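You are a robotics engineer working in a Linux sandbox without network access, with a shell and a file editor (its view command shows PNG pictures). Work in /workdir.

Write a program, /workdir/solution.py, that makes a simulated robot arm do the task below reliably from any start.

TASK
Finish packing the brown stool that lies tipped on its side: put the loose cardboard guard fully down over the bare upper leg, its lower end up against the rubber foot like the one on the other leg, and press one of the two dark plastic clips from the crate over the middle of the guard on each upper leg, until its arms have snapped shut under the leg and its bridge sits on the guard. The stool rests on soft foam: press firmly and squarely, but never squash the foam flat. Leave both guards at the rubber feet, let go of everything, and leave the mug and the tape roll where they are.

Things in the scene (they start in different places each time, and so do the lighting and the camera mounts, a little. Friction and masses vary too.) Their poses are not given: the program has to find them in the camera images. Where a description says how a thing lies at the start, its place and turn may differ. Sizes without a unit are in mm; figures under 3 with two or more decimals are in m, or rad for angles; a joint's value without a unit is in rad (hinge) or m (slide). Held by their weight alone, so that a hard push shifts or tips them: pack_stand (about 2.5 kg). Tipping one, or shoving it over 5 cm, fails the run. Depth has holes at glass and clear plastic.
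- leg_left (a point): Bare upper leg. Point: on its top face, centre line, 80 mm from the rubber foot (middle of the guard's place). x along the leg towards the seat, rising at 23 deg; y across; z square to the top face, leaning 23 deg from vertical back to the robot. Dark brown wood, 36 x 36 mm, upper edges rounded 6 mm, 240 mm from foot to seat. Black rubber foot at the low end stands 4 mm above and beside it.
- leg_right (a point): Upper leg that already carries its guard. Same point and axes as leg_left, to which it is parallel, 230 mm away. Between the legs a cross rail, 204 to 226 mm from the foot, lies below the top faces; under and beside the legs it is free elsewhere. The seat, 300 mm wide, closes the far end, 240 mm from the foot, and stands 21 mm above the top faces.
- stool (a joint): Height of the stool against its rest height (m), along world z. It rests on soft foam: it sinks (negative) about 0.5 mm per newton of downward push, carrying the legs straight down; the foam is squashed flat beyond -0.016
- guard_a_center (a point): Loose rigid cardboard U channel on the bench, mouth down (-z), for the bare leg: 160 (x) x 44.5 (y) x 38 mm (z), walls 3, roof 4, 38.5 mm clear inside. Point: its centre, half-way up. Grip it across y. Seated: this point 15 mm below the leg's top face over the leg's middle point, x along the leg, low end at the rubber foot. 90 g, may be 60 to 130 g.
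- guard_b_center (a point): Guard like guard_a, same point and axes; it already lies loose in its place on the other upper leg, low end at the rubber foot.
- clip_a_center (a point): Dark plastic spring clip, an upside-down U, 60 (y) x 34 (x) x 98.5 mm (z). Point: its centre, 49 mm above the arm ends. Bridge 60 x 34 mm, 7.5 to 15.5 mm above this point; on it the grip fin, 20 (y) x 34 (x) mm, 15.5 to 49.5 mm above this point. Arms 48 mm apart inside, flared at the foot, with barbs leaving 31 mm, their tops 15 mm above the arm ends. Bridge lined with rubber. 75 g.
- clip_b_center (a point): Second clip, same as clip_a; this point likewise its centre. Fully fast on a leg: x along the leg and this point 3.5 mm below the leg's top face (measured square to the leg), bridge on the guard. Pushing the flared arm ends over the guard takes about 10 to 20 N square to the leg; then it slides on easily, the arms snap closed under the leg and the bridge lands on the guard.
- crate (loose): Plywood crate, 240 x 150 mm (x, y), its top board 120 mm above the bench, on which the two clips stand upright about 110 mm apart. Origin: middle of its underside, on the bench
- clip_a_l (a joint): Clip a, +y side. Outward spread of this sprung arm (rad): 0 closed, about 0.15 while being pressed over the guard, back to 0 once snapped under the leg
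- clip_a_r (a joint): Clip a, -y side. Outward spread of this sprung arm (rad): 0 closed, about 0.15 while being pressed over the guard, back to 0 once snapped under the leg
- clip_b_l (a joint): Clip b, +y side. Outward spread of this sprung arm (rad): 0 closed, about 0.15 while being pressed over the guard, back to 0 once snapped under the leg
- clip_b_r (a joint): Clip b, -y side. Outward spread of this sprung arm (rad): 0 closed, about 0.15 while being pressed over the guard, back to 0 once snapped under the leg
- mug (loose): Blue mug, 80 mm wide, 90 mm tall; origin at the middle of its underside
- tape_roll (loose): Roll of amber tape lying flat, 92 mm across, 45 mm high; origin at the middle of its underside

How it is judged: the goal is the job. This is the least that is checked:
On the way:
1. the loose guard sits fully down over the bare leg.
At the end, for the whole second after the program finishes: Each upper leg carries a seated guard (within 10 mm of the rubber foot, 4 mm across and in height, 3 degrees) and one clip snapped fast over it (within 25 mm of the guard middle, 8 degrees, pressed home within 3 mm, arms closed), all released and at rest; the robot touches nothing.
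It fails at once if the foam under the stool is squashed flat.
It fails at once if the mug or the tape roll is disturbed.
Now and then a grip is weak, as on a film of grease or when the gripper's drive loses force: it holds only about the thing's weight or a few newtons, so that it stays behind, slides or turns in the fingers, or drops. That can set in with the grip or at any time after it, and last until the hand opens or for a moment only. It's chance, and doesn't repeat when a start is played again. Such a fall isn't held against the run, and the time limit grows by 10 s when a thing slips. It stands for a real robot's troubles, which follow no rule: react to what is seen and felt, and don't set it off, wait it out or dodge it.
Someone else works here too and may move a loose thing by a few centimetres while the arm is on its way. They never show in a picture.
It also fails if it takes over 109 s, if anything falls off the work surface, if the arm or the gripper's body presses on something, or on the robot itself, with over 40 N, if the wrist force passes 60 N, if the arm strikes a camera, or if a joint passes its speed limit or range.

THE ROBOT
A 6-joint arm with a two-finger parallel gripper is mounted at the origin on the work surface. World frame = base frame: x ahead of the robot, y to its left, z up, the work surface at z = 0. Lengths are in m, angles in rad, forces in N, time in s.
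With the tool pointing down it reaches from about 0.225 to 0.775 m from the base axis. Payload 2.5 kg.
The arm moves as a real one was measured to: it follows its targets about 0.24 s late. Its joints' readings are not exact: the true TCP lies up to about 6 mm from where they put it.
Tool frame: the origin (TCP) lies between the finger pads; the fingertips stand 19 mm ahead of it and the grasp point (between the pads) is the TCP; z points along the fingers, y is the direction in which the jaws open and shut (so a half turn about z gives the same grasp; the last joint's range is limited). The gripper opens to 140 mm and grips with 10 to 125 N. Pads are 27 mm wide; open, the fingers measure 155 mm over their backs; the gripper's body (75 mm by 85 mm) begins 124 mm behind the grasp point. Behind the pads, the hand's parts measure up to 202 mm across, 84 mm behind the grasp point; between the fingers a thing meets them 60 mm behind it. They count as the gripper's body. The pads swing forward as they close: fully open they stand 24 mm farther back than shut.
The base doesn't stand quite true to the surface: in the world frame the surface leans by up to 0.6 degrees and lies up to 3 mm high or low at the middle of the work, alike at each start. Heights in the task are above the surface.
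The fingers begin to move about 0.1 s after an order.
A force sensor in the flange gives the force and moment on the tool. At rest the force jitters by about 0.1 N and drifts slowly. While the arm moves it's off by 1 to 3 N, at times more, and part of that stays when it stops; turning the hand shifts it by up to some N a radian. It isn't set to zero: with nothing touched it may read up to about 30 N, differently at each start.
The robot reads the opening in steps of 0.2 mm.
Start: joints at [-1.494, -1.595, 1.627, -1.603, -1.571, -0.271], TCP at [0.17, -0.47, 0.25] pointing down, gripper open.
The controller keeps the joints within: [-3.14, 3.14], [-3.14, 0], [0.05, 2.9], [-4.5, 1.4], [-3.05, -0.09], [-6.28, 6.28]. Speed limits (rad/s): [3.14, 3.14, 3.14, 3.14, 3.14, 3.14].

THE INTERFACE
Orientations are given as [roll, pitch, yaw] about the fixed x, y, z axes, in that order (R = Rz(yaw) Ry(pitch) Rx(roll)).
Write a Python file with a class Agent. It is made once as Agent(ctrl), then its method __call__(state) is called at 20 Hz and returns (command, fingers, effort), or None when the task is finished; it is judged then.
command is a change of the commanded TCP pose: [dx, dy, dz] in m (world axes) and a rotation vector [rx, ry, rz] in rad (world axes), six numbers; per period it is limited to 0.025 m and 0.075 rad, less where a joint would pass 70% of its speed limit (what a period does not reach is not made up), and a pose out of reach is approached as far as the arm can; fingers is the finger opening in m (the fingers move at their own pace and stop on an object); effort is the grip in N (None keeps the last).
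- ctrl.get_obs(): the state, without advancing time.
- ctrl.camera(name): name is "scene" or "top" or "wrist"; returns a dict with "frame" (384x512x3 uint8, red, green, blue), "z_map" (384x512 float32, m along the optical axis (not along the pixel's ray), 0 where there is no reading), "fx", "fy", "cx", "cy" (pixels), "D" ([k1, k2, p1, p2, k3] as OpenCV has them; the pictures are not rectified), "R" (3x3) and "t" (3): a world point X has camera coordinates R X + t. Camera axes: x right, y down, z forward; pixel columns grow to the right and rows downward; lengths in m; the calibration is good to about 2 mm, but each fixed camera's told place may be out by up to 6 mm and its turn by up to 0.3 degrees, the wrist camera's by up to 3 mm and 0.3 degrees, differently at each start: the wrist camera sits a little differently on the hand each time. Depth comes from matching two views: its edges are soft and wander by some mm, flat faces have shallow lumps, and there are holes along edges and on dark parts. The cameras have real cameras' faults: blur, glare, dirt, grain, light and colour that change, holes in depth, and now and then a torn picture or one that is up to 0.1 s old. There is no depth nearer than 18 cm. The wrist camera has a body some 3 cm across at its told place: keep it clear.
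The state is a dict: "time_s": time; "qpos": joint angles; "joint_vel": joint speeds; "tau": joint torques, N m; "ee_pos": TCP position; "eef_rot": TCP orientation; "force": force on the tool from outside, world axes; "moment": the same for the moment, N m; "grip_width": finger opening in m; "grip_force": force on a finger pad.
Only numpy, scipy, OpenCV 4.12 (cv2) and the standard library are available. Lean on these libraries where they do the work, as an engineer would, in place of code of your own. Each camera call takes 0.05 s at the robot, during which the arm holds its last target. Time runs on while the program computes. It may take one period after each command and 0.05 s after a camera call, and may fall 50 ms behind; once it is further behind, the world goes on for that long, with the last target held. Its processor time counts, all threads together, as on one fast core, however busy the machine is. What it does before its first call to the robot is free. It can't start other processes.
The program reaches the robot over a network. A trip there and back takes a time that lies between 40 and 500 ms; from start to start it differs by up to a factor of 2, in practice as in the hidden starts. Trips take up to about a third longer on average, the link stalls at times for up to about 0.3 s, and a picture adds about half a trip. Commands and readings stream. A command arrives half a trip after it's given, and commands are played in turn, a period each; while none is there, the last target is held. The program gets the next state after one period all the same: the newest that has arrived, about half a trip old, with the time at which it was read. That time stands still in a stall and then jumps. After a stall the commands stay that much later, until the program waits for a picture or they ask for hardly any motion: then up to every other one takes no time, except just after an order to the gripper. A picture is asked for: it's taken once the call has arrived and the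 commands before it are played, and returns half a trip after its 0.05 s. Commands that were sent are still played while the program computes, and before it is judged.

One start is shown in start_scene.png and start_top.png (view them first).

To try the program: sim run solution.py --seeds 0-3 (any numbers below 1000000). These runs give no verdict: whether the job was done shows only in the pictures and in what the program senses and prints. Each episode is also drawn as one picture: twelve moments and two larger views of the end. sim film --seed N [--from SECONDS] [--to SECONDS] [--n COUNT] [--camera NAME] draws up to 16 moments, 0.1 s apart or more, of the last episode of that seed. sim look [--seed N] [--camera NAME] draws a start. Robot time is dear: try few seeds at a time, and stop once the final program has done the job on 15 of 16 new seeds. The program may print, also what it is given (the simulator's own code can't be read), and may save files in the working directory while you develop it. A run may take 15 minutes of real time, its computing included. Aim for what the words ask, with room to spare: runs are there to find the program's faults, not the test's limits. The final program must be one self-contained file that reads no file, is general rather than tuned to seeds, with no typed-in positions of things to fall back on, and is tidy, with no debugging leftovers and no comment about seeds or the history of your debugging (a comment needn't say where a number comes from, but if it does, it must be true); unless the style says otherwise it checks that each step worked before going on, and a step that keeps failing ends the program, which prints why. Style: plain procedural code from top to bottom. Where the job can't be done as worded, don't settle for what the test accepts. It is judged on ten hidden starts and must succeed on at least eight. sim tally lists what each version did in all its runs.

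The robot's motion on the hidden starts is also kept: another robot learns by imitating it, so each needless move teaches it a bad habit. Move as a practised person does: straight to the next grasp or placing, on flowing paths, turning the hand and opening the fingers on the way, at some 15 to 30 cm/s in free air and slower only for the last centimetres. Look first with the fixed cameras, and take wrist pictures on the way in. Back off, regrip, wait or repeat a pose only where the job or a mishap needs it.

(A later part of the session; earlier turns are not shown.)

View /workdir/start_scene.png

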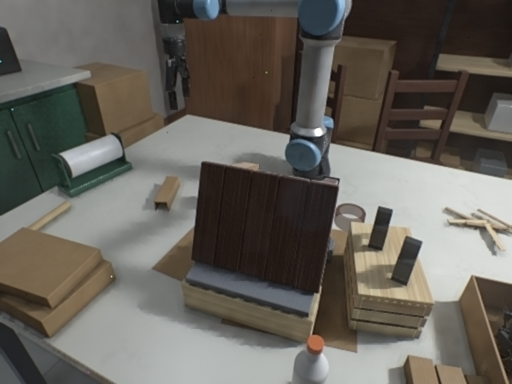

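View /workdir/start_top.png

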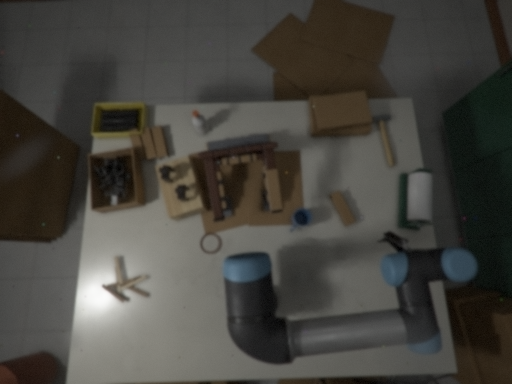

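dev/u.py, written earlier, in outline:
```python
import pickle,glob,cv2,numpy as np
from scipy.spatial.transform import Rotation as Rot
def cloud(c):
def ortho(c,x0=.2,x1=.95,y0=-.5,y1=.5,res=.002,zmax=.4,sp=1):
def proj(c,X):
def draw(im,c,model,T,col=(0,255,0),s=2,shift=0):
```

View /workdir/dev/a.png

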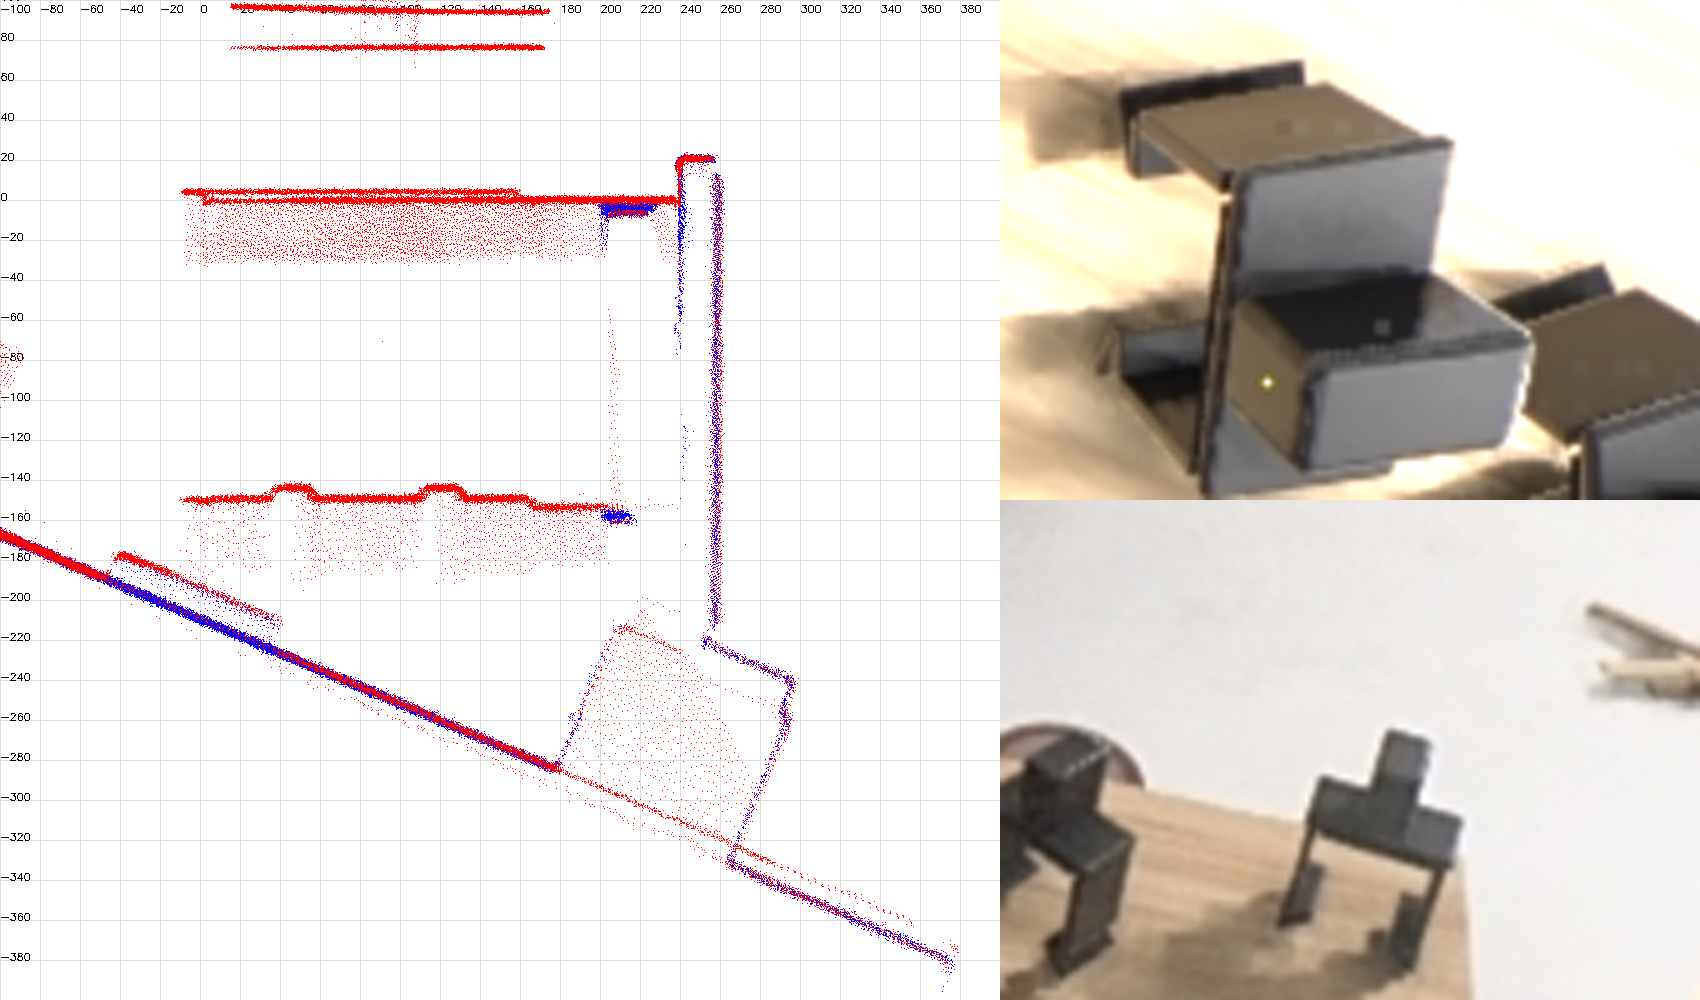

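```bash
cd /workdir; cat > solution.py <<'E'
"""Pack the tipped stool: seat the loose guard, then snap a clip over the guard on each upper leg.

The fixed cameras give the layout. Each grasp and each placing is refined by fitting box models to
a wrist depth picture taken on the way in, and each placing is checked in a picture as the hand
lets go. The steps are generators that yield one command a period; pack_stool() is the sequence.
Poses are 4x4 matrices; lengths are in m unless they are said to be in mm.
"""
from functools import lru_cache
from itertools import product
from types import SimpleNamespace

import cv2
import numpy as np
from numpy.linalg import inv, norm
from scipy.optimize import least_squares
from scipy.spatial import cKDTree
from scipy.spatial.transform import Rotation

PERIOD = 0.05
TRAVEL_SPEED = 0.28
ACCELERATION = 0.9
ATTEMPTS = 5                 # at picking up and seating one part
LEG_SLOPE = np.radians(23)
LEFT, RIGHT = 0.115, -0.115  # the upper legs' y in the stool frame
FOAM_GIVE = 0.0005           # m per N of downward push; the foam is flat at 32 N
CRATE_TOP = 0.12
UP = np.array([0.0, 0.0, 1.0])


class Mishap(Exception):
    """A step went wrong and may be tried again."""


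class GiveUp(Exception):
    """The job cannot be finished."""


# ---------------------------------------------------------------- geometry

def pose(position=(0, 0, 0), rotation=np.eye(3)):
    T = np.eye(4)
    T[:3, :3], T[:3, 3] = rotation, position
    return T


def turn(axes, angles):
    return Rotation.from_euler(axes, angles).as_matrix()


def spin(axes, angles):
    return pose(rotation=turn(axes, angles))


def to_local(T, points):
    return (points - T[:3, 3]) @ T[:3, :3]


def to_world(T, points):
    return points @ T[:3, :3].T + T[:3, 3]


def angle_between(A, B):
    return Rotation.from_matrix(A[:3, :3].T @ B[:3, :3]).magnitude()


def backed(tool, distance):
    """The tool pose drawn back along its fingers."""
    return tool @ pose((0, 0, -distance))


def boxes(*rows):
    """A model from boxes (centre, half sizes) in mm; boxes off y = 0 get a mirror twin."""
    rows = np.array(rows, float) / 1000
    return np.vstack([rows, rows[rows[:, 1] != 0] * [1, -1, 1, 1, 1, 1]])


def box_gaps(model, points):
    """Distance of each point from each box."""
    return norm(np.maximum(np.abs(points[:, None] - model[:, :3]) - model[:, 3:], 0), axis=2)


def gaps(model, T, points):
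    return box_gaps(model, to_local(T, points)).min(1)


def box_points(model, spacing):
    """Points that fill the model's boxes."""
    grids = [np.meshgrid(*(np.linspace(c - h, c + h, int(2 * h / spacing) + 2)
                           for c, h in zip(box[:3], box[3:]))) for box in model]
    return np.vstack([np.reshape(grid, (3, -1)).T for grid in grids])


GUARD = boxes((0, 0, 17, 80, 22.25, 2), (0, 20.75, 0, 80, 1.5, 19))        # roof, walls
CLIP = boxes((0, 0, 32.5, 17, 10, 17), (0, 0, 11.5, 17, 30, 4),            # fin, bridge
             (0, 25.5, -20.75, 17, 1.5, 28.25), (0, 20, -39, 17, 4, 3))    # arms, barbs
# Stool frame: midway between the upper legs where they meet the feet, level with their top faces.
STOOL = boxes((120, 115, -20, 120, 18, 16), (120, 115, -3, 120, 15, 3),    # legs, their round tops
              (-5, 115, -18, 5, 22, 22), (249, 0, -97, 9, 150, 118))       # feet, seat
STOOL_REST = boxes((115, 115, -170, 125, 25, 25), (215, 0, -20, 14, 97, 16),  # lower legs, rails
                   (215, 0, -174, 14, 97, 16), (240, 0, -260, 50, 155, 45))   # and the stand


def seat_of(model, leg):
    """Pose of a seated guard or clip in the stool frame."""
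    return pose((0.08, leg, -0.015 if model is GUARD else -0.0035))


def pad_setback(opening):
    """How far the pads stand behind their shut position."""
    return 0.1 - np.sqrt(0.1 ** 2 - (opening / 2 - 0.005) ** 2)


def pads(opening):
    return boxes((0, 500 * opening + 3.75, -13 - 1000 * pad_setback(opening), 13.5, 3.75, 32))


# ---------------------------------------------------------------- depth pictures

@lru_cache
def pixel_rays(fx, fy, cx, cy, distortion, shape):
    v, u = np.indices(shape, dtype=np.float32)
    K = np.array([[fx, 0, cx], [0, fy, cy], [0, 0, 1]])
    xy = cv2.undistortPoints(np.dstack([u, v]).reshape(-1, 1, 2), K, np.array(distortion))
    return np.dstack([xy.reshape(*shape, 2), np.ones(shape, np.float32)])


def camera_pose(shot):
    return inv(pose(shot["t"], shot["R"]))


def world_rays(shot):
    rays = pixel_rays(shot["fx"], shot["fy"], shot["cx"], shot["cy"], tuple(shot["D"]),
                      shot["z_map"].shape)
    return cv2.transform(rays, np.array(shot["R"]).T)


def in_workspace(points):
    x, y, z = points.T
    return points[(x > 0.1) & (x < 0.95) & (np.abs(y) < 0.75) & (z > -0.03) & (z < 0.36)
                  & (np.hypot(x, y) > 0.22)]


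def fixed_cloud(shot):
    """A fixed camera's world points, without the stray ones along depth edges."""
    depth = shot["z_map"]
    alike = sum(np.abs(np.roll(depth, step, (0, 1)) - depth) < 0.015
                for step in product((-1, 0, 1), repeat=2))
    keep = (depth > 0) & (alike >= 5)
    return in_workspace(camera_pose(shot)[:3, 3] + world_rays(shot)[keep] * depth[keep, None])


def hole_cloud(shot, height):
    """Where the rays through the depth holes pass a height: the tape roll shows only as a hole."""
    holes = cv2.morphologyEx(np.uint8(shot["z_map"] == 0), cv2.MORPH_OPEN, np.ones((2, 2)))
    eye, rays = camera_pose(shot)[:3, 3], world_rays(shot)[holes > 0]
    return in_workspace(eye + rays * (height - eye[2]) / rays[:, 2:])


def make_view(shot, eye):
    """A wrist picture as world points on smooth faces and on the near side of depth edges."""
    depth, rays = shot["z_map"], world_rays(shot)
    valid = depth > 0
    cover = np.maximum(cv2.GaussianBlur(np.float32(valid), (5, 5), 1.2), 1e-6)
    filled = np.where(valid, depth, cv2.GaussianBlur(depth, (5, 5), 1.2) / cover)
    near, far = cv2.erode(filled, np.ones((7, 7))), cv2.dilate(filled, np.ones((7, 7)))
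    gx, gy = (np.int16(np.clip(cv2.Sobel(filled, -1, i, 1 - i) * 1250, -2e4, 2e4))
              for i in (1, 0))  # in 0.1 mm per pixel
    edge = (cv2.Canny(gx, gy, 25, 35, L2gradient=True) > 0) & (near > 0) & (far - near > 0.014)
    smooth = valid & (np.abs(gx) < 25) & (np.abs(gy) < 25)
    smooth[::2] = smooth[:, ::2] = False
    return SimpleNamespace(eye=eye, surface=eye + rays[smooth] * depth[smooth, None],
                           outline=eye + rays[edge] * near[edge, None])


def narrowed(view, keep):
    """The view with only those points for which keep(points) holds."""
    return SimpleNamespace(eye=view.eye, surface=view.surface[keep(view.surface)],
                           outline=view.outline[keep(view.outline)])


# ---------------------------------------------------------------- model fitting

def cast(model, eye, points):
    """For the rays eye -> point that hit the model: point, face normal, height over that face."""
    rays = points - eye
    slowness = 1 / np.where(rays == 0, 1e-9, rays)[:, None]
    middle, span = (model[:, :3] - eye) * slowness, model[:, 3:] * np.abs(slowness)
    enter = middle - span
    t = enter.max(2)
    t[t > (middle + span).min(2)] = np.inf
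    hit = np.flatnonzero(np.isfinite(t.min(1)))
    box = t[hit].argmin(1)
    normals = -np.eye(3)[enter[hit, box].argmax(1)] * np.sign(rays[hit])
    return points[hit], normals, (1 - t[hit, box]) * (rays[hit] * normals).sum(1)


def graze(model, eye, points, reach):
    """For the outline points near the model: point, silhouette normal, how far the ray misses."""
    axes = np.cross((points - eye)[:, None], np.eye(3))
    axes /= norm(axes, axis=2, keepdims=True) + 1e-12
    side = axes @ (eye - model[:, :3]).T
    miss = np.abs(side) - np.abs(axes) @ model[:, 3:].T
    per_box = np.where(box_gaps(model, points) < reach, miss.max(1), np.inf)
    near = np.flatnonzero(np.isfinite(per_box.min(1)))
    box = per_box[near].argmin(1)
    axis = miss[near, :, box].argmax(1)
    normals = axes[near, axis] * np.sign(side[near, axis, box])[:, None]
    return points[near], normals, miss[near, axis, box]


def sample_near(model, T, points, margin, count):
    local = to_local(T, points)
    low, high = (model[:, :3] - model[:, 3:]).min(0), (model[:, :3] + model[:, 3:]).max(0)
    points = points[((local > low - margin) & (local < high + margin)).all(1)]
    points = points[gaps(model, T, points) < margin]
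    return points[np.random.default_rng(0).permutation(len(points))[:count]]


def fit(view, model, guess, slack=(0.02, 0.02, 0.02, 0.3, 0.3, 0.3), reach=0.015, count=500):
    """Robust fit of a model's pose; slack is the guess's uncertainty along and about its axes."""
    surface = sample_near(model, guess, view.surface, reach + 0.005, count)
    outline = sample_near(model, guess, view.outline, reach + 0.005, count)
    prior = np.diag((0.004 / np.array(slack)) ** 2)
    T = guess
    for scale in np.geomspace(0.75 * reach, 0.0018, 12):
        eye = to_local(T, view.eye)
        faces = cast(model, eye, to_local(T, surface))
        edges = graze(model, eye, to_local(T, outline), 0.004 + scale)
        points, normals, errors = (np.concatenate(pair) for pair in zip(faces, edges))
        J = np.c_[normals, np.cross(points, normals)]
        weighted = J.T / (1 + (errors / scale) ** 2) ** 2
        back = inv(T) @ guess
        pull = np.r_[back[:3, 3], Rotation.from_matrix(back[:3, :3]).as_rotvec()]
        change = np.linalg.solve(weighted @ J + prior, weighted @ errors + prior @ pull)
        T = T @ pose(change[:3], Rotation.from_rotvec(change[3:]).as_matrix())
    return T


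def support(view, model, T, tolerance=0.003):
    """How many points bear the pose out, less those against it, and whether it can be trusted."""
    eye = to_local(T, view.eye)
    heights = cast(model, eye, to_local(T, view.surface))[2]
    misses = graze(model, eye, to_local(T, view.outline), 2 * tolerance)[2]
    on_face, seen_through = np.sum(np.abs(heights) < tolerance), np.sum(heights < -tolerance)
    on_edge = np.sum(np.abs(misses) < tolerance / 2)
    trusted = on_face > max(60, 0.75 * len(heights), 7 * seen_through) and on_edge > 50
    return on_face + on_edge - 2 * seen_through, trusted


def best_fit(view, model, guesses, **options):
    """The best supported of the fits from these guesses, or None if it cannot be trusted."""
    fits = [fit(view, model, guess, **options) for guess in guesses]
    (_, trusted), T = max(((support(view, model, T), T) for T in fits), key=lambda item: item[0])
    return T if trusted else None


def guesses_for_blob(view, model, blob):
    """Likely poses of a part that shows as this blob of points, whichever way up it lies."""
    centre = blob.mean(0)
    along = np.linalg.eigh(np.cov(blob.T))[1][:, 2]
    heading = np.radians(cv2.minAreaRect(np.float32(blob[:, :2] * 1000))[2])
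    rotations = [turn("z", heading) @ R for R in Rotation.create_group("O").as_matrix()]
    long_axis = np.eye(3)[0 if model is GUARD else 2]
    for sign, roll in product((1, -1), np.radians(range(0, 360, 30))):
        aligned = Rotation.align_vectors(sign * along, long_axis)[0]
        rotations.append((aligned * Rotation.from_rotvec(roll * long_axis)).as_matrix())
    screen = centre + box_points(boxes((0, 0, 0, 100, 100, 0)), 0.01)[::2]
    guesses = []
    for R in rotations:
        T = pose(centre, R)
        eye = to_local(T, view.eye)
        points, normals, heights = cast(model, eye, to_local(T, screen))
        rays = points - eye
        visible = points - rays * (heights / (rays * normals).sum(1))[:, None]
        guesses.append(T @ pose(-visible.mean(0)))
    guesses.sort(key=lambda T: -support(view, model, T, 0.007)[0])
    return guesses[:8]


def split_into_blobs(points):
    if not len(points):
        return []
    cells = np.int32((points[:, :2] - points[:, :2].min(0)) / 0.005)
    grid = np.zeros(cells.max(0) + 1, np.uint8)
    grid[tuple(cells.T)] = 1
    labels = cv2.connectedComponents(cv2.dilate(grid, np.ones((3, 3))))[1][tuple(cells.T)]
    return [points[labels == label] for label in np.flatnonzero(np.bincount(labels) > 40)]


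def strange_points(view, scene, part):
    """The seen points that belong to nothing known to stand there, other than the part."""
    points = view.surface
    points = points[(points[:, 2] > 0.012) & (np.abs(points[:, 2] - CRATE_TOP) > 0.009)]
    return points[np.isinf(obstacles(scene, part).query(points, distance_upper_bound=0.012)[0])]


def locate(view, scene, part, radius):
    """The part's pose, sought within a radius of where it was last known, or None."""
    def around(centre, size):
        return narrowed(view, lambda points: norm(points[:, :2] - centre[:2], axis=1) < size)

    last = part.pose[:3, 3]
    blobs = split_into_blobs(strange_points(around(last, radius + 0.09), scene, part))
    blobs.sort(key=lambda blob: norm(blob.mean(0)[:2] - last[:2]))
    for blob in blobs[:4]:
        close = around(blob.mean(0), 0.14)
        T = best_fit(close, part.model, [part.pose])
        if T is None or np.mean(gaps(part.model, T, blob) < 0.004) < 0.93:
            T = best_fit(close, part.model, guesses_for_blob(close, part.model, blob))
        if T is not None and np.mean(gaps(part.model, T, blob) < 0.004) > 0.5:
            return T
    return None


# ---------------------------------------------------------------- the layout

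def find_slab(points, length, width, height):
    """Pose on the bench of the free-standing thing whose flat top has this size and height."""
    cell, corner = 0.005, np.array([0.1, -0.75])
    cells = tuple(np.int32((points[:, :2] - corner) / cell).T)
    level = points[:, 2] - height
    votes, counts = np.zeros((171, 301), np.float32), np.zeros((171, 301), np.float32)
    np.add.at(votes, cells, np.where(np.abs(level) < 0.016, 1, np.where(level < 0, -1, 0)))
    np.add.at(counts, cells, 1)
    votes = cv2.blur(votes, (3, 3)) / np.maximum(cv2.blur(counts, (3, 3)), 0.2)
    offsets = np.moveaxis(np.mgrid[-34:35, -34:35], 0, 2) * cell
    places = corner + (np.moveaxis(np.indices(votes.shape), 0, 2) + 0.5) * cell
    best_score, best = 0, None
    for yaw in np.radians(range(0, 180, 6)):
        outside = (np.abs(offsets @ turn("z", yaw)[:2, :2]) - [length / 2, width / 2]).max(2)
        top, rim = outside < 0, (outside > 0.003) & (outside < 0.02)
        scores = cv2.filter2D(votes, -1, np.float32(top / top.sum() - rim / rim.sum()))
        scores[norm(places, axis=2) > 0.8] = 0
        if scores.max() > best_score:
            place = places.reshape(-1, 2)[scores.argmax()]
            best_score, best = scores.max(), pose((*place, 0), turn("z", yaw))
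    if best_score < 1.0:
        raise Mishap(f"nothing with a top of {length * 1000:.0f} x {width * 1000:.0f} mm is in sight")
    return best


def find_stool(points):
    """Fit the top faces of the legs, rail and seat to the points that stand above all else."""
    tops = boxes((120, 115, 2, 120, 17, 0), (215, 0, -4, 12, 97, 0), (249, 0, 10, 8, 148, 10))
    high = points[points[:, 2] > 0.228]
    if len(high) < 300:
        raise Mishap("the stool is not in sight")

    def placed(x):
        return pose(x[:3], turn("ZY", (x[3], -LEG_SLOPE))) @ pose((-0.19, 0, 0))

    slope = np.linalg.lstsq(np.c_[high[:, :2], np.ones(len(high))], high[:, 2], rcond=None)[0]
    result = least_squares(lambda x: gaps(tops, placed(x), high),
                           np.r_[high.mean(0), np.arctan2(slope[1], slope[0])],
                           loss="soft_l1", f_scale=0.005, x_scale=[1, 1, 1, 8], max_nfev=25)
    if np.median(result.fun) > 0.008:
        raise Mishap("the stool's shape is not recognised")
    return placed(result.x)


def find_clips(crate, clouds):
    """Rough poses of the two clips that stand on the crate."""
    above = boxes((0, 0, 185, 125, 80, 40))
    clouds = [points[points[:, 2] > CRATE_TOP] for points in clouds]
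    clouds = [points[gaps(above, crate, points) == 0] for points in clouds]
    left_over, clips = clouds[0], []
    for _ in range(2):
        if len(left_over) < 25:
            raise Mishap("two clips are not in sight on the crate")
        xy = left_over[:, :2]
        peak = xy[cKDTree(xy).query_ball_point(xy, 0.03, return_length=True).argmax()]
        centre = xy[norm(xy - peak, axis=1) < 0.045].mean(0)
        left_over = left_over[norm(xy - centre, axis=1) > 0.055]
        seen = np.vstack([points[norm(points[:, :2] - centre, axis=1) < 0.05] for points in clouds])
        seen = seen[::len(seen) // 250 + 1]

        def placed(x):
            return pose((x[0], x[1], CRATE_TOP + 0.049), turn("z", x[2]))

        fits = [least_squares(lambda x: gaps(CLIP, placed(x), seen), (*centre, yaw), loss="soft_l1",
                              f_scale=0.004, x_scale=[1, 1, 30], max_nfev=10)
                for yaw in np.radians((0, 60, 120))]
        clips.append(placed(min(fits, key=lambda result: result.cost).x))
    return clips


def survey(arm):
    """Find the stool, the three parts and everything that is in the way with the fixed cameras."""
    shots = [arm.ctrl.camera("top"), arm.ctrl.camera("scene")]
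    clouds = [fixed_cloud(shot) for shot in shots]
    clouds = [points[(points[:, 2] < 0.228) | (norm(points[:, :2] - arm.target[:2, 3], axis=1) > 0.2)]
              for points in clouds]  # without the hand
    stool = find_stool(clouds[0])
    crate = find_slab(clouds[0], 0.24, 0.15, CRATE_TOP)
    guard = find_slab(np.vstack([clouds[0], clouds[1][::4]]), 0.16, 0.0445, 0.038) @ pose(0.019 * UP)
    parts = [SimpleNamespace(name="guard", model=GUARD, effort=40, pose=guard)]
    parts += [SimpleNamespace(name="clip", model=CLIP, effort=80, pose=T)
              for T in find_clips(crate, clouds)]

    crate_box = boxes((0, 0, 58, 120, 75, 58))
    clutter = np.vstack([clouds[0][clouds[0][:, 2] > 0.025], hole_cloud(shots[0], 0.03)])
    clutter = clutter[clutter[:, 2] < 0.228]
    for model, T in [(np.vstack([STOOL, STOOL_REST]), stool), (crate_box, crate),
                     *((part.model, part.pose) for part in parts)]:
        clutter = clutter[gaps(model, T, clutter) > (0.014 if model is GUARD else 0.025)]
    clutter = np.vstack([clutter, to_world(crate, box_points(crate_box, 0.012))])
    return SimpleNamespace(stool=stool, guarded_legs=[RIGHT], clutter=clutter, parts=parts)


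def stool_model(scene):
    return np.vstack([STOOL] + [GUARD + np.r_[seat_of(GUARD, leg)[:3, 3], 0, 0, 0]
                                for leg in scene.guarded_legs])


def obstacles(scene, part, extra=np.empty((0, 3))):
    """Search tree of the points on everything but this part."""
    things = [(np.vstack([stool_model(scene), STOOL_REST]), scene.stool)]
    things += [(other.model, other.pose) for other in scene.parts if other is not part]
    points = [to_world(T, box_points(model, 0.012)) for model, T in things]
    return cKDTree(np.vstack([scene.clutter, extra, *points]), balanced_tree=False)


# ---------------------------------------------------------------- planning

def arm_layout(tools):
    """For each tool pose: base angle, points along the wrist and forearm, and if it is in reach."""
    pointing = tools[:, :3, 2]
    wrist = tools[:, :3, 3] - 0.325 * pointing
    radius = norm(wrist[:, :2], axis=1)
    base = np.arctan2(wrist[:, 1], wrist[:, 0]) - np.arcsin(np.minimum(0.134 / radius, 1))
    side = np.c_[-np.sin(base), np.cos(base), np.zeros(len(base))]
    ahead = np.cross(pointing, side)
    bend = norm(ahead, axis=1)
    knuckle = wrist - 0.1 * ahead / bend[:, None]
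    forearm_end = knuckle - 0.127 * side
    chord = knuckle - 0.134 * side - 0.163 * UP
    span = norm(chord, axis=1, keepdims=True)
    along = (span ** 2 + 0.392 ** 2 - 0.425 ** 2) / (2 * span)
    across = np.sqrt(np.maximum(0.392 ** 2 - along ** 2, 0))
    elbow = forearm_end + (across * np.cross(chord, side) - along * chord) / span
    links = np.concatenate([np.linspace(wrist, knuckle, 3), np.linspace(knuckle, forearm_end, 3)[1:],
                            np.linspace(forearm_end, elbow, 7)[1:]]).swapaxes(0, 1)
    return base, links, (span[:, 0] < 0.8) & (span[:, 0] > 0.25) & (radius > 0.19) & (bend > 0.45)


def clearances(tools, opening, tree, load=np.empty((0, 3))):
    """Free space round each of the balls that cover the arm, the hand and its load, per tool pose."""
    y, z = opening / 2, -pad_setback(opening)
    finger = [(x, y + 0.003, z + dz, 0.006) for x in (-0.009, 0.009) for dz in (0.014, -0.005, -0.025)]
    finger += [(0, y + 0.012, z - 0.045, 0.015), (0, y + 0.015, z - 0.065, 0.018),
               (0, y / 2 + 0.03, -0.105, 0.025), (0, 0.045, -0.145, 0.025)]
    body = [(0, 0, -0.1, 0.028), (0.072, 0.023, -0.204, 0.028)]  # inner links, camera
    body += [(0, 0, -dz, 0.048) for dz in (0.16, 0.2, 0.24, 0.28)]
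    hand = np.vstack([finger, np.multiply(finger, (1, -1, 1, 1)), body,
                      np.c_[load, np.full(len(load), 0.005)]])
    links = arm_layout(tools)[1]
    centres = np.concatenate([hand[:, :3] @ tools[:, :3, :3].swapaxes(1, 2) + tools[:, None, :3, 3],
                              links], axis=1)
    distances = np.minimum(tree.query(centres, distance_upper_bound=0.08)[0], centres[..., 2] + 0.005)
    return np.minimum(distances, 0.08) - np.r_[hand[:, 3], np.full(links.shape[1], 0.05)]


def grips(model):
    """Ways to hold a part that let it be put on a leg: (cost, tool pose on the part, width)."""
    for pitch, quarter in product(np.radians((0, 15, -15, 30, -30, 50, -50)), range(4)):
        aim = spin("ZYX", (quarter * np.pi / 2, pitch, np.pi))
        if model is CLIP:  # on the fin, the fingertips just clear of the bridge
            tips = 0.019 * np.cos(pitch) + 0.0135 * abs(np.sin(pitch))
            place = (*(-0.013 * aim[:2, 2]), 0.017 + tips)
            yield 3 * abs(pitch) + 3 * (quarter % 2), pose(place) @ aim, (0.02, 0.034)[quarter % 2]
        elif quarter % 2 == 0:
            for shift in (0, 0.02, -0.02, 0.04, -0.04):
                yield 3 * abs(pitch) + 30 * abs(shift), pose((shift, 0, 0.008)) @ aim, 0.0445


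def upending_grips():
    """Ways to hold a guard by one end, from which it can be stood on the other."""
    for end, quarter, lean in product((1, -1), range(4), (1, -1)):
        aim = spin("XY", (quarter * np.pi / 2, -end * np.pi / 2 + lean * np.pi / 4))
        place = (0.03 * end, *(-0.012 * aim[1:3, 2]))
        yield 0, pose(place) @ aim, (0.0445, 0.038)[quarter % 2]


def awkwardness(tool):
    """Cost of a tool pose: the best points down, with the camera on the far side of the hand."""
    tilt = np.arccos(np.clip(-tool[2, 2], -1, 1))
    if tilt > np.radians(60) or not arm_layout(np.array([tool, backed(tool, 0.09)]))[2].all():
        return np.inf
    return tilt + 0.3 * abs(to_coordinates(tool)[5])


def placing_pose(scene, part, leg, held):
    """The tool pose that seats the part, which fits either way round; held is its pose in the hand."""
    seat = scene.stool @ seat_of(part.model, leg)
    return min((seat @ spin("z", yaw) @ inv(held) for yaw in (0, np.pi)), key=awkwardness)


def is_overturned(part):
    """A guard on its side or its back: no grip can take it straight to the leg."""
    return part.model is GUARD and part.pose[2, 2] < 0.6 and abs(part.pose[2, 0]) < 0.8


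def choose_grasp(scene, part, leg, tree):
    """The tool pose and grip width with the best mix of free space and easy motion."""
    options = []
    for cost, grip, width in upending_grips() if is_overturned(part) else grips(part.model):
        tool = part.pose @ grip
        options.append((cost + awkwardness(tool), tool, grip, width))
    best_cost, best = np.inf, None
    for cost, tool, grip, width in sorted(options, key=lambda option: option[0]):
        if cost >= best_cost:
            break
        if not is_overturned(part) and np.isinf(awkwardness(placing_pose(scene, part, leg, inv(grip)))):
            continue
        way_in = np.array([backed(tool, distance) for distance in (0, 0.02, 0.05, 0.09, 0.14)])
        free = clearances(way_in, width + 0.026, tree).min(0)
        cost += 100 * np.maximum(0.012 - free, 0).sum() + 1000 * max(-free.min(), 0)
        if cost < best_cost and free.min() > -0.008:
            best_cost, best = cost, (tool, width)
    if best is None:
        raise Mishap(f"the {part.name} lies where the hand cannot get at it")
    return best


def to_coordinates(tool):
    """A tool pose as position, tilt (a level rotation vector) and yaw: paths are drawn in these."""
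    x, y, z, w = Rotation.from_matrix(tool[:3, :3] @ turn("x", np.pi)).as_quat(canonical=True)
    yaw = 2 * np.arctan2(z, w)
    tilt = (Rotation.from_quat((x, y, z, w)) * Rotation.from_euler("z", -yaw)).as_rotvec()
    return np.r_[tool[:3, 3], tilt[:2], yaw]


def to_poses(path):
    tools = np.tile(np.eye(4), (len(path), 1, 1))
    rotations = Rotation.from_rotvec(path[:, 3:] * (1, 1, 0)) * Rotation.from_rotvec(path[:, 3:] * UP)
    tools[:, :3, :3], tools[:, :3, 3] = rotations.as_matrix() @ turn("x", np.pi), path[:, :3]
    return tools


def progress(path):
    """Distance along a path, with turns of the hand and the base counted so as to bound their speed."""
    steps = np.diff(path, axis=0)
    turning = norm(steps[:, 3:], axis=1)
    swinging = np.abs(np.diff(arm_layout(to_poses(path))[0]))
    sizes = np.max([norm(steps[:, :3], axis=1), 0.21 * turning, 0.15 * (turning + swinging)], axis=0)
    return np.r_[0, np.cumsum(sizes + 1e-9)]


def resample(path, marks, wanted):
    return np.column_stack([np.interp(wanted, marks, column) for column in path.T])


def rounded_path(tools):
    """A path from the first tool pose to the last that rounds the corners at the others."""
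    corners = [to_coordinates(tools[0])]
    for corner in map(to_coordinates, tools[1:]):
        if norm(corner - corners[-1]) > 1e-6:
            corners.append(corner)
    pieces, u = [np.array(corners[:1])], np.linspace(0, 1, 20)[:, None]
    for before, corner, after in zip(corners, corners[1:], corners[2:]):
        start, end = (corner + (other - corner) * 0.12 / max(norm((other - corner)[:3]), 0.24)
                      for other in (before, after))
        pieces.append(np.linspace(pieces[-1][-1], start, 20))
        pieces.append((1 - u) ** 2 * start + 2 * u * (1 - u) * corner + u ** 2 * end)
    return np.vstack(pieces + [np.linspace(pieces[-1][-1], corners[-1], 20)])


def free_path(start, way_out, goal, opening, tree, load):
    """The lowest arch from start, by way_out, to goal that keeps clear of the obstacles."""
    best_cost, best = np.inf, None
    lowest = min(way_out[2, 3], goal[2, 3])
    for height in np.arange(lowest, max(lowest, 0.52) + 0.01, 0.04):
        tops = [pose(max(height - T[2, 3], 0) * UP) @ T for T in (way_out, goal)]
        path = rounded_path([start, way_out, *tops, goal])
        marks = progress(path)
        if marks[-1] > best_cost:
            break
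        wanted = np.linspace(0, marks[-1], int(marks[-1] / 0.02) + 2)
        free = clearances(to_poses(resample(path, marks, wanted)), opening, tree, load)
        needed = np.minimum(free[0] + 0.2 * wanted[:, None], free[-1] + 0.2 * wanted[::-1, None])
        shortfall = np.maximum(np.minimum(needed, 0.03) - free, 0).max(1)
        cost = marks[-1] + np.sum(3 * shortfall + 1000 * shortfall ** 2)
        if cost < best_cost:
            best_cost, best = cost, path
    return best


# ---------------------------------------------------------------- moving

def measured_pose(arm):
    return pose(arm.state["ee_pos"], turn("xyz", arm.state["eef_rot"]))


def command(arm, target):
    """Send one period's change of target, and notice if the held part is gone from the fingers."""
    rotation = Rotation.from_matrix(target[:3, :3] @ arm.target[:3, :3].T).as_rotvec()
    change = np.r_[target[:3, 3] - arm.target[:3, 3], rotation]
    arm.target = target
    yield change, arm.opening, arm.effort
    if arm.part and arm.state["grip_width"] < arm.part_width - 0.008:
        part, arm.part = arm.part, None
        part.pose = measured_pose(arm) @ arm.held
        raise Mishap(f"the {part.name} slipped out of the fingers")


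def follow(arm, path, speed=TRAVEL_SPEED, braking=ACCELERATION):
    """Run along a path from rest to rest; if the hand hits something, draw back."""
    marks = progress(path)
    fine = marks[-1] * (1 - np.cos(np.linspace(0, np.pi, 200))) / 2
    speeds = np.minimum(speed, np.sqrt(2 * np.minimum(ACCELERATION * fine, braking * (fine[-1] - fine))))
    times = np.r_[0, np.cumsum(2 * np.diff(fine) / (speeds[1:] + speeds[:-1]))]
    ticks = np.linspace(0, times[-1], int(times[-1] / PERIOD) + 2)
    targets = to_poses(resample(path, marks, np.interp(ticks, times, fine)))
    usual_force = arm.state["force"]
    for count, target in enumerate(targets[1:]):
        yield from command(arm, target)
        if norm(arm.state["force"] - usual_force) > 20 and count > 12:
            for earlier in targets[count::-1][:16]:
                yield from command(arm, earlier)
            raise Mishap("the hand ran into something")
        usual_force = 0.85 * usual_force + 0.15 * arm.state["force"]


def move(arm, *tools, speed=0.15, braking=0.4):
    yield from follow(arm, rounded_path([arm.target, *tools]), speed, braking)


def travel(arm, tree, goal, way_out):
    load = to_world(arm.held, box_points(arm.part.model, 0.045))[::2] if arm.part else np.empty((0, 3))
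    opening = max(arm.opening, arm.state["grip_width"]) if arm.part else arm.opening
    yield from follow(arm, free_path(arm.target, way_out, goal, opening, tree, load))


def settle(arm, tolerance):
    """Wait for the lagging arm to come within a tolerance of its target."""
    for _ in range(30):
        now = measured_pose(arm)
        if norm(now[:3, 3] - arm.target[:3, 3]) + 0.15 * angle_between(now, arm.target) < tolerance:
            return
        yield from command(arm, arm.target)


def open_fingers(arm, opening):
    arm.part, arm.opening = None, opening
    for _ in range(30):
        if arm.state["grip_width"] > opening - 0.002:
            return
        yield from command(arm, arm.target)


def close_fingers(arm, effort):
    arm.opening, arm.effort = 0.0, effort
    touching = 0
    for _ in range(30):
        yield from command(arm, arm.target)
        touching += arm.state["grip_force"] > 0.2 or arm.state["grip_width"] < 0.004
        if touching == 3:
            return


def calibrate_wrist_camera(arm):
    """Note the camera's told mount, and its error from where it sees the finger pads."""
    shot = arm.ctrl.camera("wrist")
    camera = camera_pose(shot)
    seen = fit(make_view(shot, camera[:3, 3]), pads(arm.state["grip_width"]), arm.target,
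               slack=(0.005,) * 3 + (1e-4,) * 3, reach=0.007)
    arm.mount = inv(arm.target) @ camera
    arm.eye = to_local(seen, camera[:3, 3])


def look(arm):
    """A wrist view without the fingers, and the tool pose from which it was taken."""
    shot = arm.ctrl.camera("wrist")
    arm.state = arm.ctrl.get_obs()
    tool = camera_pose(shot) @ inv(arm.mount)
    fingers = pads(arm.state["grip_width"])
    view = make_view(shot, to_world(tool, arm.eye))
    return narrowed(view, lambda points: gaps(fingers, tool, points) > 0.003), tool


# ---------------------------------------------------------------- picking up

def search(arm, scene, part):
    """Look for a lost part from above, first where it was last known, then round about."""
    last = part.pose[:2, 3]
    for offset in ((-0.05, 0), (-0.16, 0), (-0.08, 0.18), (-0.08, -0.18), (0.1, 0)):
        place = last + offset
        place *= np.clip(norm(place), 0.32, 0.62) / norm(place)
        goal = pose((*place, 0.38), turn("x", np.pi))
        yield from travel(arm, obstacles(scene, part), goal, backed(arm.target, 0.03))
        yield from settle(arm, 0.003)
        found = locate(look(arm)[0], scene, part, 0.5)
        if found is not None:
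            part.pose = found
            return
    raise GiveUp(f"the {part.name} is nowhere to be seen")


def pick(arm, scene, part, leg, way_out):
    """Go to the part, see where exactly it lies now, and grip it."""
    tree = obstacles(scene, part)
    grasp, width = choose_grasp(scene, part, leg, tree)
    for _ in range(3):
        arm.opening = 0.075
        yield from travel(arm, obstacles(scene, None), backed(grasp, 0.075), way_out)
        yield from settle(arm, 0.004)
        view, tool = look(arm)
        found = locate(view, scene, part, 0.06)
        if found is None:
            raise Mishap(f"the {part.name} is not where it was")
        part.pose = found
        others = strange_points(view, scene, part)
        tree = obstacles(scene, part, others[gaps(part.model, found, others) > 0.012])
        grasp, width = choose_grasp(scene, part, leg, tree)
        if norm(to_local(grasp, tool[:3, 3])[:2]) < 0.045 and angle_between(tool, grasp) < 0.7:
            break
        way_out = arm.target
    else:
        raise Mishap(f"the {part.name} looks different each time")

    arm.opening = width + 0.026
    aside = norm(to_local(grasp, tool[:3, 3])[:2]) + 0.04 * angle_between(tool, grasp)
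    yield from move(arm, backed(grasp, min(0.05 + aside, 0.075)), grasp)
    yield from settle(arm, 0.006)
    yield from close_fingers(arm, part.effort)
    if abs(arm.state["grip_width"] - width) > 0.006:
        raise Mishap(f"the fingers did not close on the {part.name}")
    arm.part, arm.part_width, arm.held = part, width, inv(grasp) @ part.pose


def see_held_part(arm, view, tool):
    """Measure the part's pose in the hand; it may have slid or turned between the pads."""
    jaw = np.abs(arm.held[1, :3]) > 0.7
    slack = np.r_[np.where(jaw, 0.001, 0.02), np.where(jaw, 0.3, 0.005)]
    close = narrowed(view, lambda points: norm(points - tool[:3, 3], axis=1) < 0.2)
    model = arm.part.model
    found = best_fit(close, model, [tool @ arm.held], slack=slack)
    if found is None or angle_between(found, tool @ arm.held) > 0.1:
        slips = [pose((0, 0, slide), turn("y", angle))
                 for slide, angle in product((0, 0.015), np.radians(range(-80, 81, 20)))]
        found = best_fit(close, model, [tool @ slip @ arm.held for slip in slips], slack=slack, count=250)
    if found is not None:
        arm.held = inv(tool) @ found
    return found is not None


def lower_and_let_go(arm, tool):
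    """Lower the held part from just above a tool pose until it is borne, and let go."""
    yield from settle(arm, 0.002)
    unloaded = arm.state["force"]
    while arm.target[2, 3] > tool[2, 3] - 0.001 and (arm.state["force"] - unloaded)[2] < 5:
        yield from command(arm, pose(-0.01 * PERIOD * UP) @ arm.target)
    arm.part.pose = arm.target @ arm.held
    yield from open_fingers(arm, 0.075)


def stand_on_end(arm, scene):
    """Stand the overturned guard on its end where it lay, so that it can be gripped afresh."""
    part = arm.part
    top_end = part.pose[:3, 0] * np.sign(to_local(part.pose, arm.target[:3, 3])[0])
    upright = Rotation.align_vectors(UP, top_end)[0].as_matrix() @ part.pose[:3, :3]
    floor = to_world(part.pose, box_points(GUARD, 0.2))[:, 2].min()
    tree = obstacles(scene, part)

    def cost(tool):
        load = to_world(arm.held, box_points(GUARD, 0.045))
        around = tree.query((tool @ arm.held)[:3, 3], distance_upper_bound=0.3)[0]
        free = clearances(np.array([pose(0.02 * UP) @ tool]), 0.075, tree, load).min()
        return (awkwardness(tool) + 0.3 * angle_between(tool, arm.target) + 300 * max(0.015 - free, 0)
                + 2 * norm(tool[:3, 3] - arm.target[:3, 3]) + 20 * max(0.13 - around, 0))

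    spots = [part.pose[:2, 3] + offset for offset in product((0, -0.08, -0.16), (0, 0.1, -0.1))]
    tool = min((pose((*spot, floor + 0.08), turn("z", yaw) @ upright) @ inv(arm.held)
                for spot, yaw in product(spots, np.radians(range(0, 360, 45)))), key=cost)
    yield from travel(arm, tree, pose(0.05 * UP) @ tool, pose(0.12 * UP) @ arm.target)
    yield from move(arm, pose(0.008 * UP) @ tool)
    yield from lower_and_let_go(arm, tool)


# ---------------------------------------------------------------- placing

def press(arm, frame, seated, unloaded, lead_in, push_limit):
    """Press the held part square to the leg until it is home; returns whether it got there.

    The arm answers half a second late, so the target is never put further ahead of the measured
    pose than the foam can take up within push_limit(gap still to go, time spent). lead_in(height)
    is the offset along the leg. Across the leg the hand yields to the force it feels.
    """
    stiffness = 1 / (FOAM_GIVE * np.cos(LEG_SLOPE) ** 2)
    _, y, z = to_local(frame, arm.target[:3, 3])
    for tick in range(round(7 / PERIOD)):
        force = arm.state["force"] - unloaded
        _, sideways, push = force @ frame[:3, :3]
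        height = to_local(frame, arm.state["ee_pos"])[2]
        gap = height + FOAM_GIVE * force[2] * np.cos(LEG_SLOPE)
        limit = push_limit(gap, tick * PERIOD)
        load = max(push, force[2] / np.cos(LEG_SLOPE))
        if gap < 0.005 and load > 0.75 * limit:
            return True
        if gap < -0.012 or abs(sideways) > 25:
            return False
        y += 8e-6 * (sideways - np.clip(sideways, -2, 2))
        z = np.clip(height - (limit - load) / stiffness, z - 0.04 * PERIOD, z + 0.02 * PERIOD)
        yield from command(arm, pose(to_world(frame, np.array([lead_in(z), y, z])), seated[:3, :3]))
    return False


def seat_guard(arm, frame, seated):
    """Lower the guard over the leg just short of the rubber foot, then slide it up against it."""
    unloaded, short = arm.state["force"], 0.005
    yield from move(arm, *(pose(frame[:3, :3] @ (short, 0, z)) @ seated for z in (0.06, 0.034)))
    if not (yield from press(arm, frame, seated, unloaded, lambda height: short,
                             lambda gap, time: np.interp(gap, (0.002, 0.01), (6, 20)))):
        return False
    down_leg = -frame[:3, 0]
    for _ in range(round(3 / PERIOD)):
        if (unloaded - arm.state["force"]) @ down_leg > 8:
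            break
        if to_local(frame, arm.target[:3, 3])[0] < -0.005:
            break
        yield from command(arm, pose(0.005 * PERIOD * down_leg) @ arm.target)
    return True


def seat_clip(arm, frame, seated):
    """Press the clip home. Under load it follows the sinking stool, not to drag the guard uphill."""
    def lead_in(height):
        return np.interp(height, (-0.012, 0.002, 0.034, 0.05), (-0.004, 0.002, 0.002, 0.008))

    def push_limit(gap, time):
        return np.interp(gap, (0.002, 0.01), (16, np.interp(time, (2, 4), (24, 28))))

    unloaded = arm.state["force"]
    yield from move(arm, *(pose(frame[:3, :3] @ (lead_in(z), 0, z)) @ seated for z in (0.07, 0.05)))
    return (yield from press(arm, frame, seated, unloaded, lead_in, push_limit))


def see_stool(scene, view):
    model = stool_model(scene)
    found = fit(view, model, scene.stool, slack=(0.01, 0.01, 0.01, 0.01, 0.01, 0.05), count=1200)
    on_model = gaps(model, found, sample_near(model, found, view.surface, 0.01, 1000)) < 0.002
    if on_model.sum() > 400:
        scene.stool = found
    return on_model.sum() > 400


def seating_error(scene, part, leg):
    """What is wrong with the way the part sits on the leg, or None."""
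    seat = scene.stool @ seat_of(part.model, leg)
    offset = to_local(seat, part.pose[:3, 3])
    skew = min(angle_between(seat @ spin("z", yaw), part.pose) for yaw in (0, np.pi))
    bounds, max_skew = ((0.005, 0.003, 0.003), 2.5) if part.model is GUARD else ((0.015, 0.005, 0.002), 5)
    if (np.abs(offset) < bounds).all() and np.degrees(skew) < max_skew:
        return None
    return f"the {part.name} sits {np.round(offset * 1000, 1)} mm and {np.degrees(skew):.1f} deg off"


def place(arm, scene, part, leg):
    """Carry the held part over the leg, line it up in one picture of both, seat it and let go."""
    way_out = pose(0.05 * UP) @ arm.target
    for _ in range(4):
        hover = pose(scene.stool[:3, :3] @ (0.012, 0, 0.09)) @ placing_pose(scene, part, leg, arm.held)
        yield from travel(arm, obstacles(scene, part), hover, way_out)
        yield from settle(arm, 0.002)
        way_out = hover
        view, tool = look(arm)
        if not (see_held_part(arm, view, tool) and see_stool(scene, view)):
            continue
        seated = placing_pose(scene, part, leg, arm.held)
        if np.isinf(awkwardness(seated)):
            break
        if angle_between(seated, hover) > 0.12:
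            continue
        frame = pose(seated[:3, 3], scene.stool[:3, :3])
        if (yield from (seat_guard if part.model is GUARD else seat_clip)(arm, frame, seated)):
            part.pose = seated @ arm.held
            yield from open_fingers(arm, 0.075)
            found = best_fit(look(arm)[0], part.model, [part.pose])
            if found is None:
                raise Mishap(f"the {part.name} is not on the leg")
            part.pose = found
            return
    raise Mishap(f"the {part.name} would not go onto the leg")


def put_back(arm, scene):
    """Set the held part down where it was picked up."""
    part = arm.part
    tool = part.pose @ inv(arm.held)
    if np.isinf(awkwardness(tool)):
        tool = pose(part.pose[:3, 3], turn("x", np.pi))
        corners = box_points(part.model, 0.2)
        tool[2, 3] += to_world(part.pose, corners)[:, 2].min() - to_world(tool @ arm.held, corners)[:, 2].min()
    yield from travel(arm, obstacles(scene, part), pose(0.025 * UP) @ tool, backed(arm.target, 0.06))
    yield from lower_and_let_go(arm, tool)


# ---------------------------------------------------------------- the job

def install(arm, scene, part, leg, way_out):
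    """Bring one part onto a leg, starting over from where it lies if something goes wrong."""
    for _ in range(ATTEMPTS):
        try:
            yield from pick(arm, scene, part, leg, way_out)
            if is_overturned(part):
                yield from stand_on_end(arm, scene)
            else:
                yield from place(arm, scene, part, leg)
                error = seating_error(scene, part, leg)
                if error is None:
                    return
                print(f"{arm.state['time_s']:.1f} s: {error}")
        except Mishap as mishap:
            print(f"{arm.state['time_s']:.1f} s: {mishap}")
            if arm.part:
                yield from put_back(arm, scene)
            else:
                yield from open_fingers(arm, 0.075)
                yield from search(arm, scene, part)
        way_out = backed(arm.target, 0.05)
    raise GiveUp(f"the {part.name} could not be seated in {ATTEMPTS} attempts")


def pack_stool(arm):
    for _ in range(3):
        try:
            scene = survey(arm)
            break
        except Mishap as mishap:
            print(mishap)
    else:
        raise GiveUp("the fixed cameras do not show the job")
    calibrate_wrist_camera(arm)

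    guard, *clips = scene.parts
    yield from install(arm, scene, guard, LEFT, arm.target)
    scene.guarded_legs.append(LEFT)

    # The leg far from the crate comes first, so that no clip is carried over another.
    clips.sort(key=lambda clip: abs(to_local(scene.stool, clip.pose[:3, 3])[1]))
    crate_on_left = to_local(scene.stool, clips[0].pose[:3, 3])[1] > 0
    for clip, leg in zip(clips, (RIGHT, LEFT) if crate_on_left else (LEFT, RIGHT)):
        yield from install(arm, scene, clip, leg, backed(arm.target, 0.05))

    yield from move(arm, backed(arm.target, 0.09))
    yield from settle(arm, 0.003)
    look(arm)
    print("The stool is packed.")


class Agent:
    def __init__(self, ctrl):
        cv2.setNumThreads(1)
        self.arm = SimpleNamespace(ctrl=ctrl, state=ctrl.get_obs(), effort=None, part=None)
        self.arm.target = measured_pose(self.arm)
        self.arm.opening = self.arm.state["grip_width"]
        self.steps = pack_stool(self.arm)

    def __call__(self, state):
        self.arm.state = state
        try:
            return next(self.steps, None)
        except (GiveUp, Mishap) as reason:
            print(f"Stopped: {reason}")
            return None
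E
cd dev; cat > off.py <<'E'
import sys,time;sys.path.insert(0,'/workdir')
from u import *
import solution as S
from types import SimpleNamespace as N
for f in sorted(glob.glob('d0/*')):
    d=pickle.load(open(f,'rb'))
    for k in(0,1):
        arm=N(ctrl=N(camera=lambda n:d[n][min(k,len(d[n])-1)]),state=d['st']);arm.target=S.measured_pose(arm)
        t=time.time();sc=S.survey(arm);t1=time.time();S.calibrate_wrist_camera(arm)
        print(six(sc.stool),*[six(p.pose)[[0,1,5]] for p in sc.parts],(arm.eye-arm.mount[:3,3])*1e3,'%.2f'%(t1-t))
    for p in sc.parts:
        t=time.time();tr=S.obstacles(sc,p);g,w=S.choose_grasp(sc,p,S.LEFT,tr);t1=time.time()
        pa=S.free_path(arm.target,arm.target,S.backed(g,.075),.075,tr,np.empty((0,3)))
        print('    ',six(g),w,'clear %.3f'%S.clearances(g[None],w+.026,tr).min(),'%.2f %.2f'%(t1-t,time.time()-t1),pa[:,2].max().round(2),S.progress(pa)[-1].round(2))
E
OMP_NUM_THREADS=1 python3 off.py
```

```text
[454.7  -39.63 194.2    0.   -23.    -0.14] [ 562.5 -342.5  150. ] [470.3  244.35  96.31] [513.8  323.78 -70.65] [ 0.8417 -0.916   1.2515] 0.33
[454.99 -39.85 193.73   0.   -23.    -0.45] [ 562.5 -342.5  150. ] [470.39 244.24  98.3 ] [514.4  324.49 -69.59] [ 0.8417 -0.916   1.2515] 0.27
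     [ 562.5 -342.5   27.   180.     0.   -30. ] 0.0445 clear 0.017 0.02 0.00 0.25 0.44
     [470.39 244.24 205.   180.     0.   -81.7 ] 0.02 clear 0.030 0.01 0.00 0.28 0.78
     [514.4  324.49 205.   180.     0.   -69.59] 0.02 clear 0.030 0.01 0.00 0.28 0.87
[542.31  51.12 191.23   0.   -23.     7.05] [477.5 277.5  42. ] [ 542.94 -370.86   73.65] [ 542.05 -260.29  152.57] [ 2.1105  1.0808 -0.4118] 0.26
[543.26  49.97 190.08   0.   -23.     7.43] [477.5 277.5  42. ] [ 542.06 -259.48  -28.84] [ 542.06 -373.45   56.36] [ 2.1105  1.0808 -0.4118] 0.27
     [477.5 277.5  27.  180.    0.   42. ] 0.0445 clear 0.017 0.02 0.01 0.25 0.9
     [ 542.06 -259.48  205.    180.      0.    -28.84] 0.02 clear 0.030 0.01 0.00 0.28 0.43
     [ 542.06 -373.45  205.    180.      0.     56.36] 0.02 clear 0.030 0.01 0.00 0.28 0.46
[551.97  82.97 194.1   -0.   -23.    -8.7 ] [ 522.5 -272.5    0. ] [540.42 288.08  23.41] [ 437.47  240.49 -162.49] [ 2.8735 -1.4815 -1.1244] 0.28
[552.13  82.26 194.78   0.   -23.    -8.27] [ 522.5 -272.5  174. ] [539.26 287.91  31.41] [435.76 238.19  24.2 ] [ 2.8735 -1.4815 -1.1244] 0.28
     [ 522.5 -272.5   27.   180.     0.    -6. ] 0.0445 clear 0.017 0.02 0.00 0.25 0.43
     [539.26 287.91 205.   180.     0.    31.41] 0.02 clear 0.030 0.01 0.00 0.28 0.84
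     [435.76 238.19 205.   180.     0.    24.2 ] 0.02 clear 0.030 0.01 0.00 0.28 0.76
[406.51  30.39 195.4   -0.   -23.    -9.16] [ 607.5 -247.5  114. ] [465.06 399.23  58.87] [482.04 294.77  12.95] [ 2.7092 -1.6586  0.4572] 0.28
[406.95  29.22 195.34   0.   -23.    -8.89] [ 607.5 -247.5  114. ] [465.34 400.31  59.9 ] [480.7  294.87   9.27] [ 2.7092 -1.6586  0.4572] 0.26
     [ 607.5 -247.5   27.   180.     0.   -66. ] 0.0445 clear 0.017 0.02 0.00 0.25 0.51
     [465.34 400.31 205.   180.     0.    59.9 ] 0.02 clear 0.030 0.01 0.00 0.28 0.92
     [480.7  294.87 205.   180.     0.     9.27] 0.02 clear 0.030 0.01 0.00 0.28 0.83
[382.15  48.83 188.62  -0.   -23.    -8.78] [492.5 307.5  54. ] [ 570.62 -351.55   67.77] [ 511.2  -270.6    49.47] [ 0.4092 -1.0534 -2.4531] 0.26
[381.6   48.13 188.59   0.   -23.    -8.29] [492.5 307.5  54. ] [ 570.47 -351.98   64.33] [ 509.48 -270.78   49.87] [ 0.4092 -1.0534 -2.4531] 0.26
     [492.5 307.5  27.  180.    0.   54. ] 0.0445 clear 0.017 0.02 0.02 0.3 1.03
     [ 570.47 -351.98  205.    180.      0.     64.33] 0.02 clear 0.030 0.01 0.00 0.28 0.49
     [ 509.48 -270.78  205.    180.      0.     49.87] 0.02 clear 0.030 0.01 0.00 0.28 0.44
[465.52 -39.18 190.36  -0.   -23.    -5.02] [ 427.5 -437.5   90. ] [459.06 304.89 -55.38] [546.08 347.79 128.39] [-1.5071 -1.8984 -1.6403] 0.28
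[466.62 -36.76 190.45   0.   -23.    -5.72] [ 427.5 -432.5   90. ] [458.53 306.01 -57.19] [545.87 347.98 127.41] [-1.5071 -1.8984 -1.6403] 0.29
     [ 427.5 -432.5   27.   180.     0.    90. ] 0.0445 clear 0.017 0.02 0.00 0.25 0.59
     [458.53 306.01 205.   180.     0.   -57.19] 0.02 clear 0.030 0.01 0.00 0.28 0.83
     [545.87 347.98 205.   180.     0.   -52.59] 0.02 clear 0.030 0.01 0.00 0.28 0.9
[448.4  -22.55 194.24   0.   -23.    -3.29] [ 597.5 -292.5   48. ] [536.95 353.16 174.35] [591.21 229.15 153.91] [ 1.4257 -1.8694  1.6017] 0.29
[447.63 -21.92 194.07  -0.   -23.    -3.47] [ 597.5 -292.5   54. ] [536.47 353.49  -1.8 ] [591.6  229.36 156.02] [ 1.4257 -1.8694  1.6017] 0.28
     [ 609.26 -276.32   27.    180.      0.     54.  ] 0.0445 clear 0.017 0.02 0.00 0.25 0.5
     [536.47 353.49 205.   180.     0.    -1.8 ] 0.02 clear 0.030 0.01 0.00 0.28 0.9
     [591.6  229.36 205.   180.     0.   -23.98] 0.02 clear 0.030 0.01 0.00 0.28 0.82
[466.18 120.87 192.33  -0.   -23.    -5.35] [402.5 307.5 144. ] [ 535.41 -232.31  -22.24] [ 504.01 -356.75  117.33] [ 1.105  -0.1734 -0.0899] 0.29
[466.59 122.1  192.13   0.   -23.    -5.94] [402.5 307.5 138. ] [ 504.9  -357.99  126.4 ] [ 535.14 -232.51  152.44] [ 1.105  -0.1734 -0.0899] 0.28
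     [402.5 307.5  27.  180.    0.  -42. ] 0.0445 clear 0.017 0.02 0.00 0.25 0.82
     [ 504.9  -357.99  205.    180.      0.    -53.6 ] 0.02 clear 0.030 0.01 0.00 0.28 0.35
     [ 535.14 -232.51  205.    180.      0.    -27.56] 0.02 clear 0.030 0.01 0.00 0.28 0.44
```

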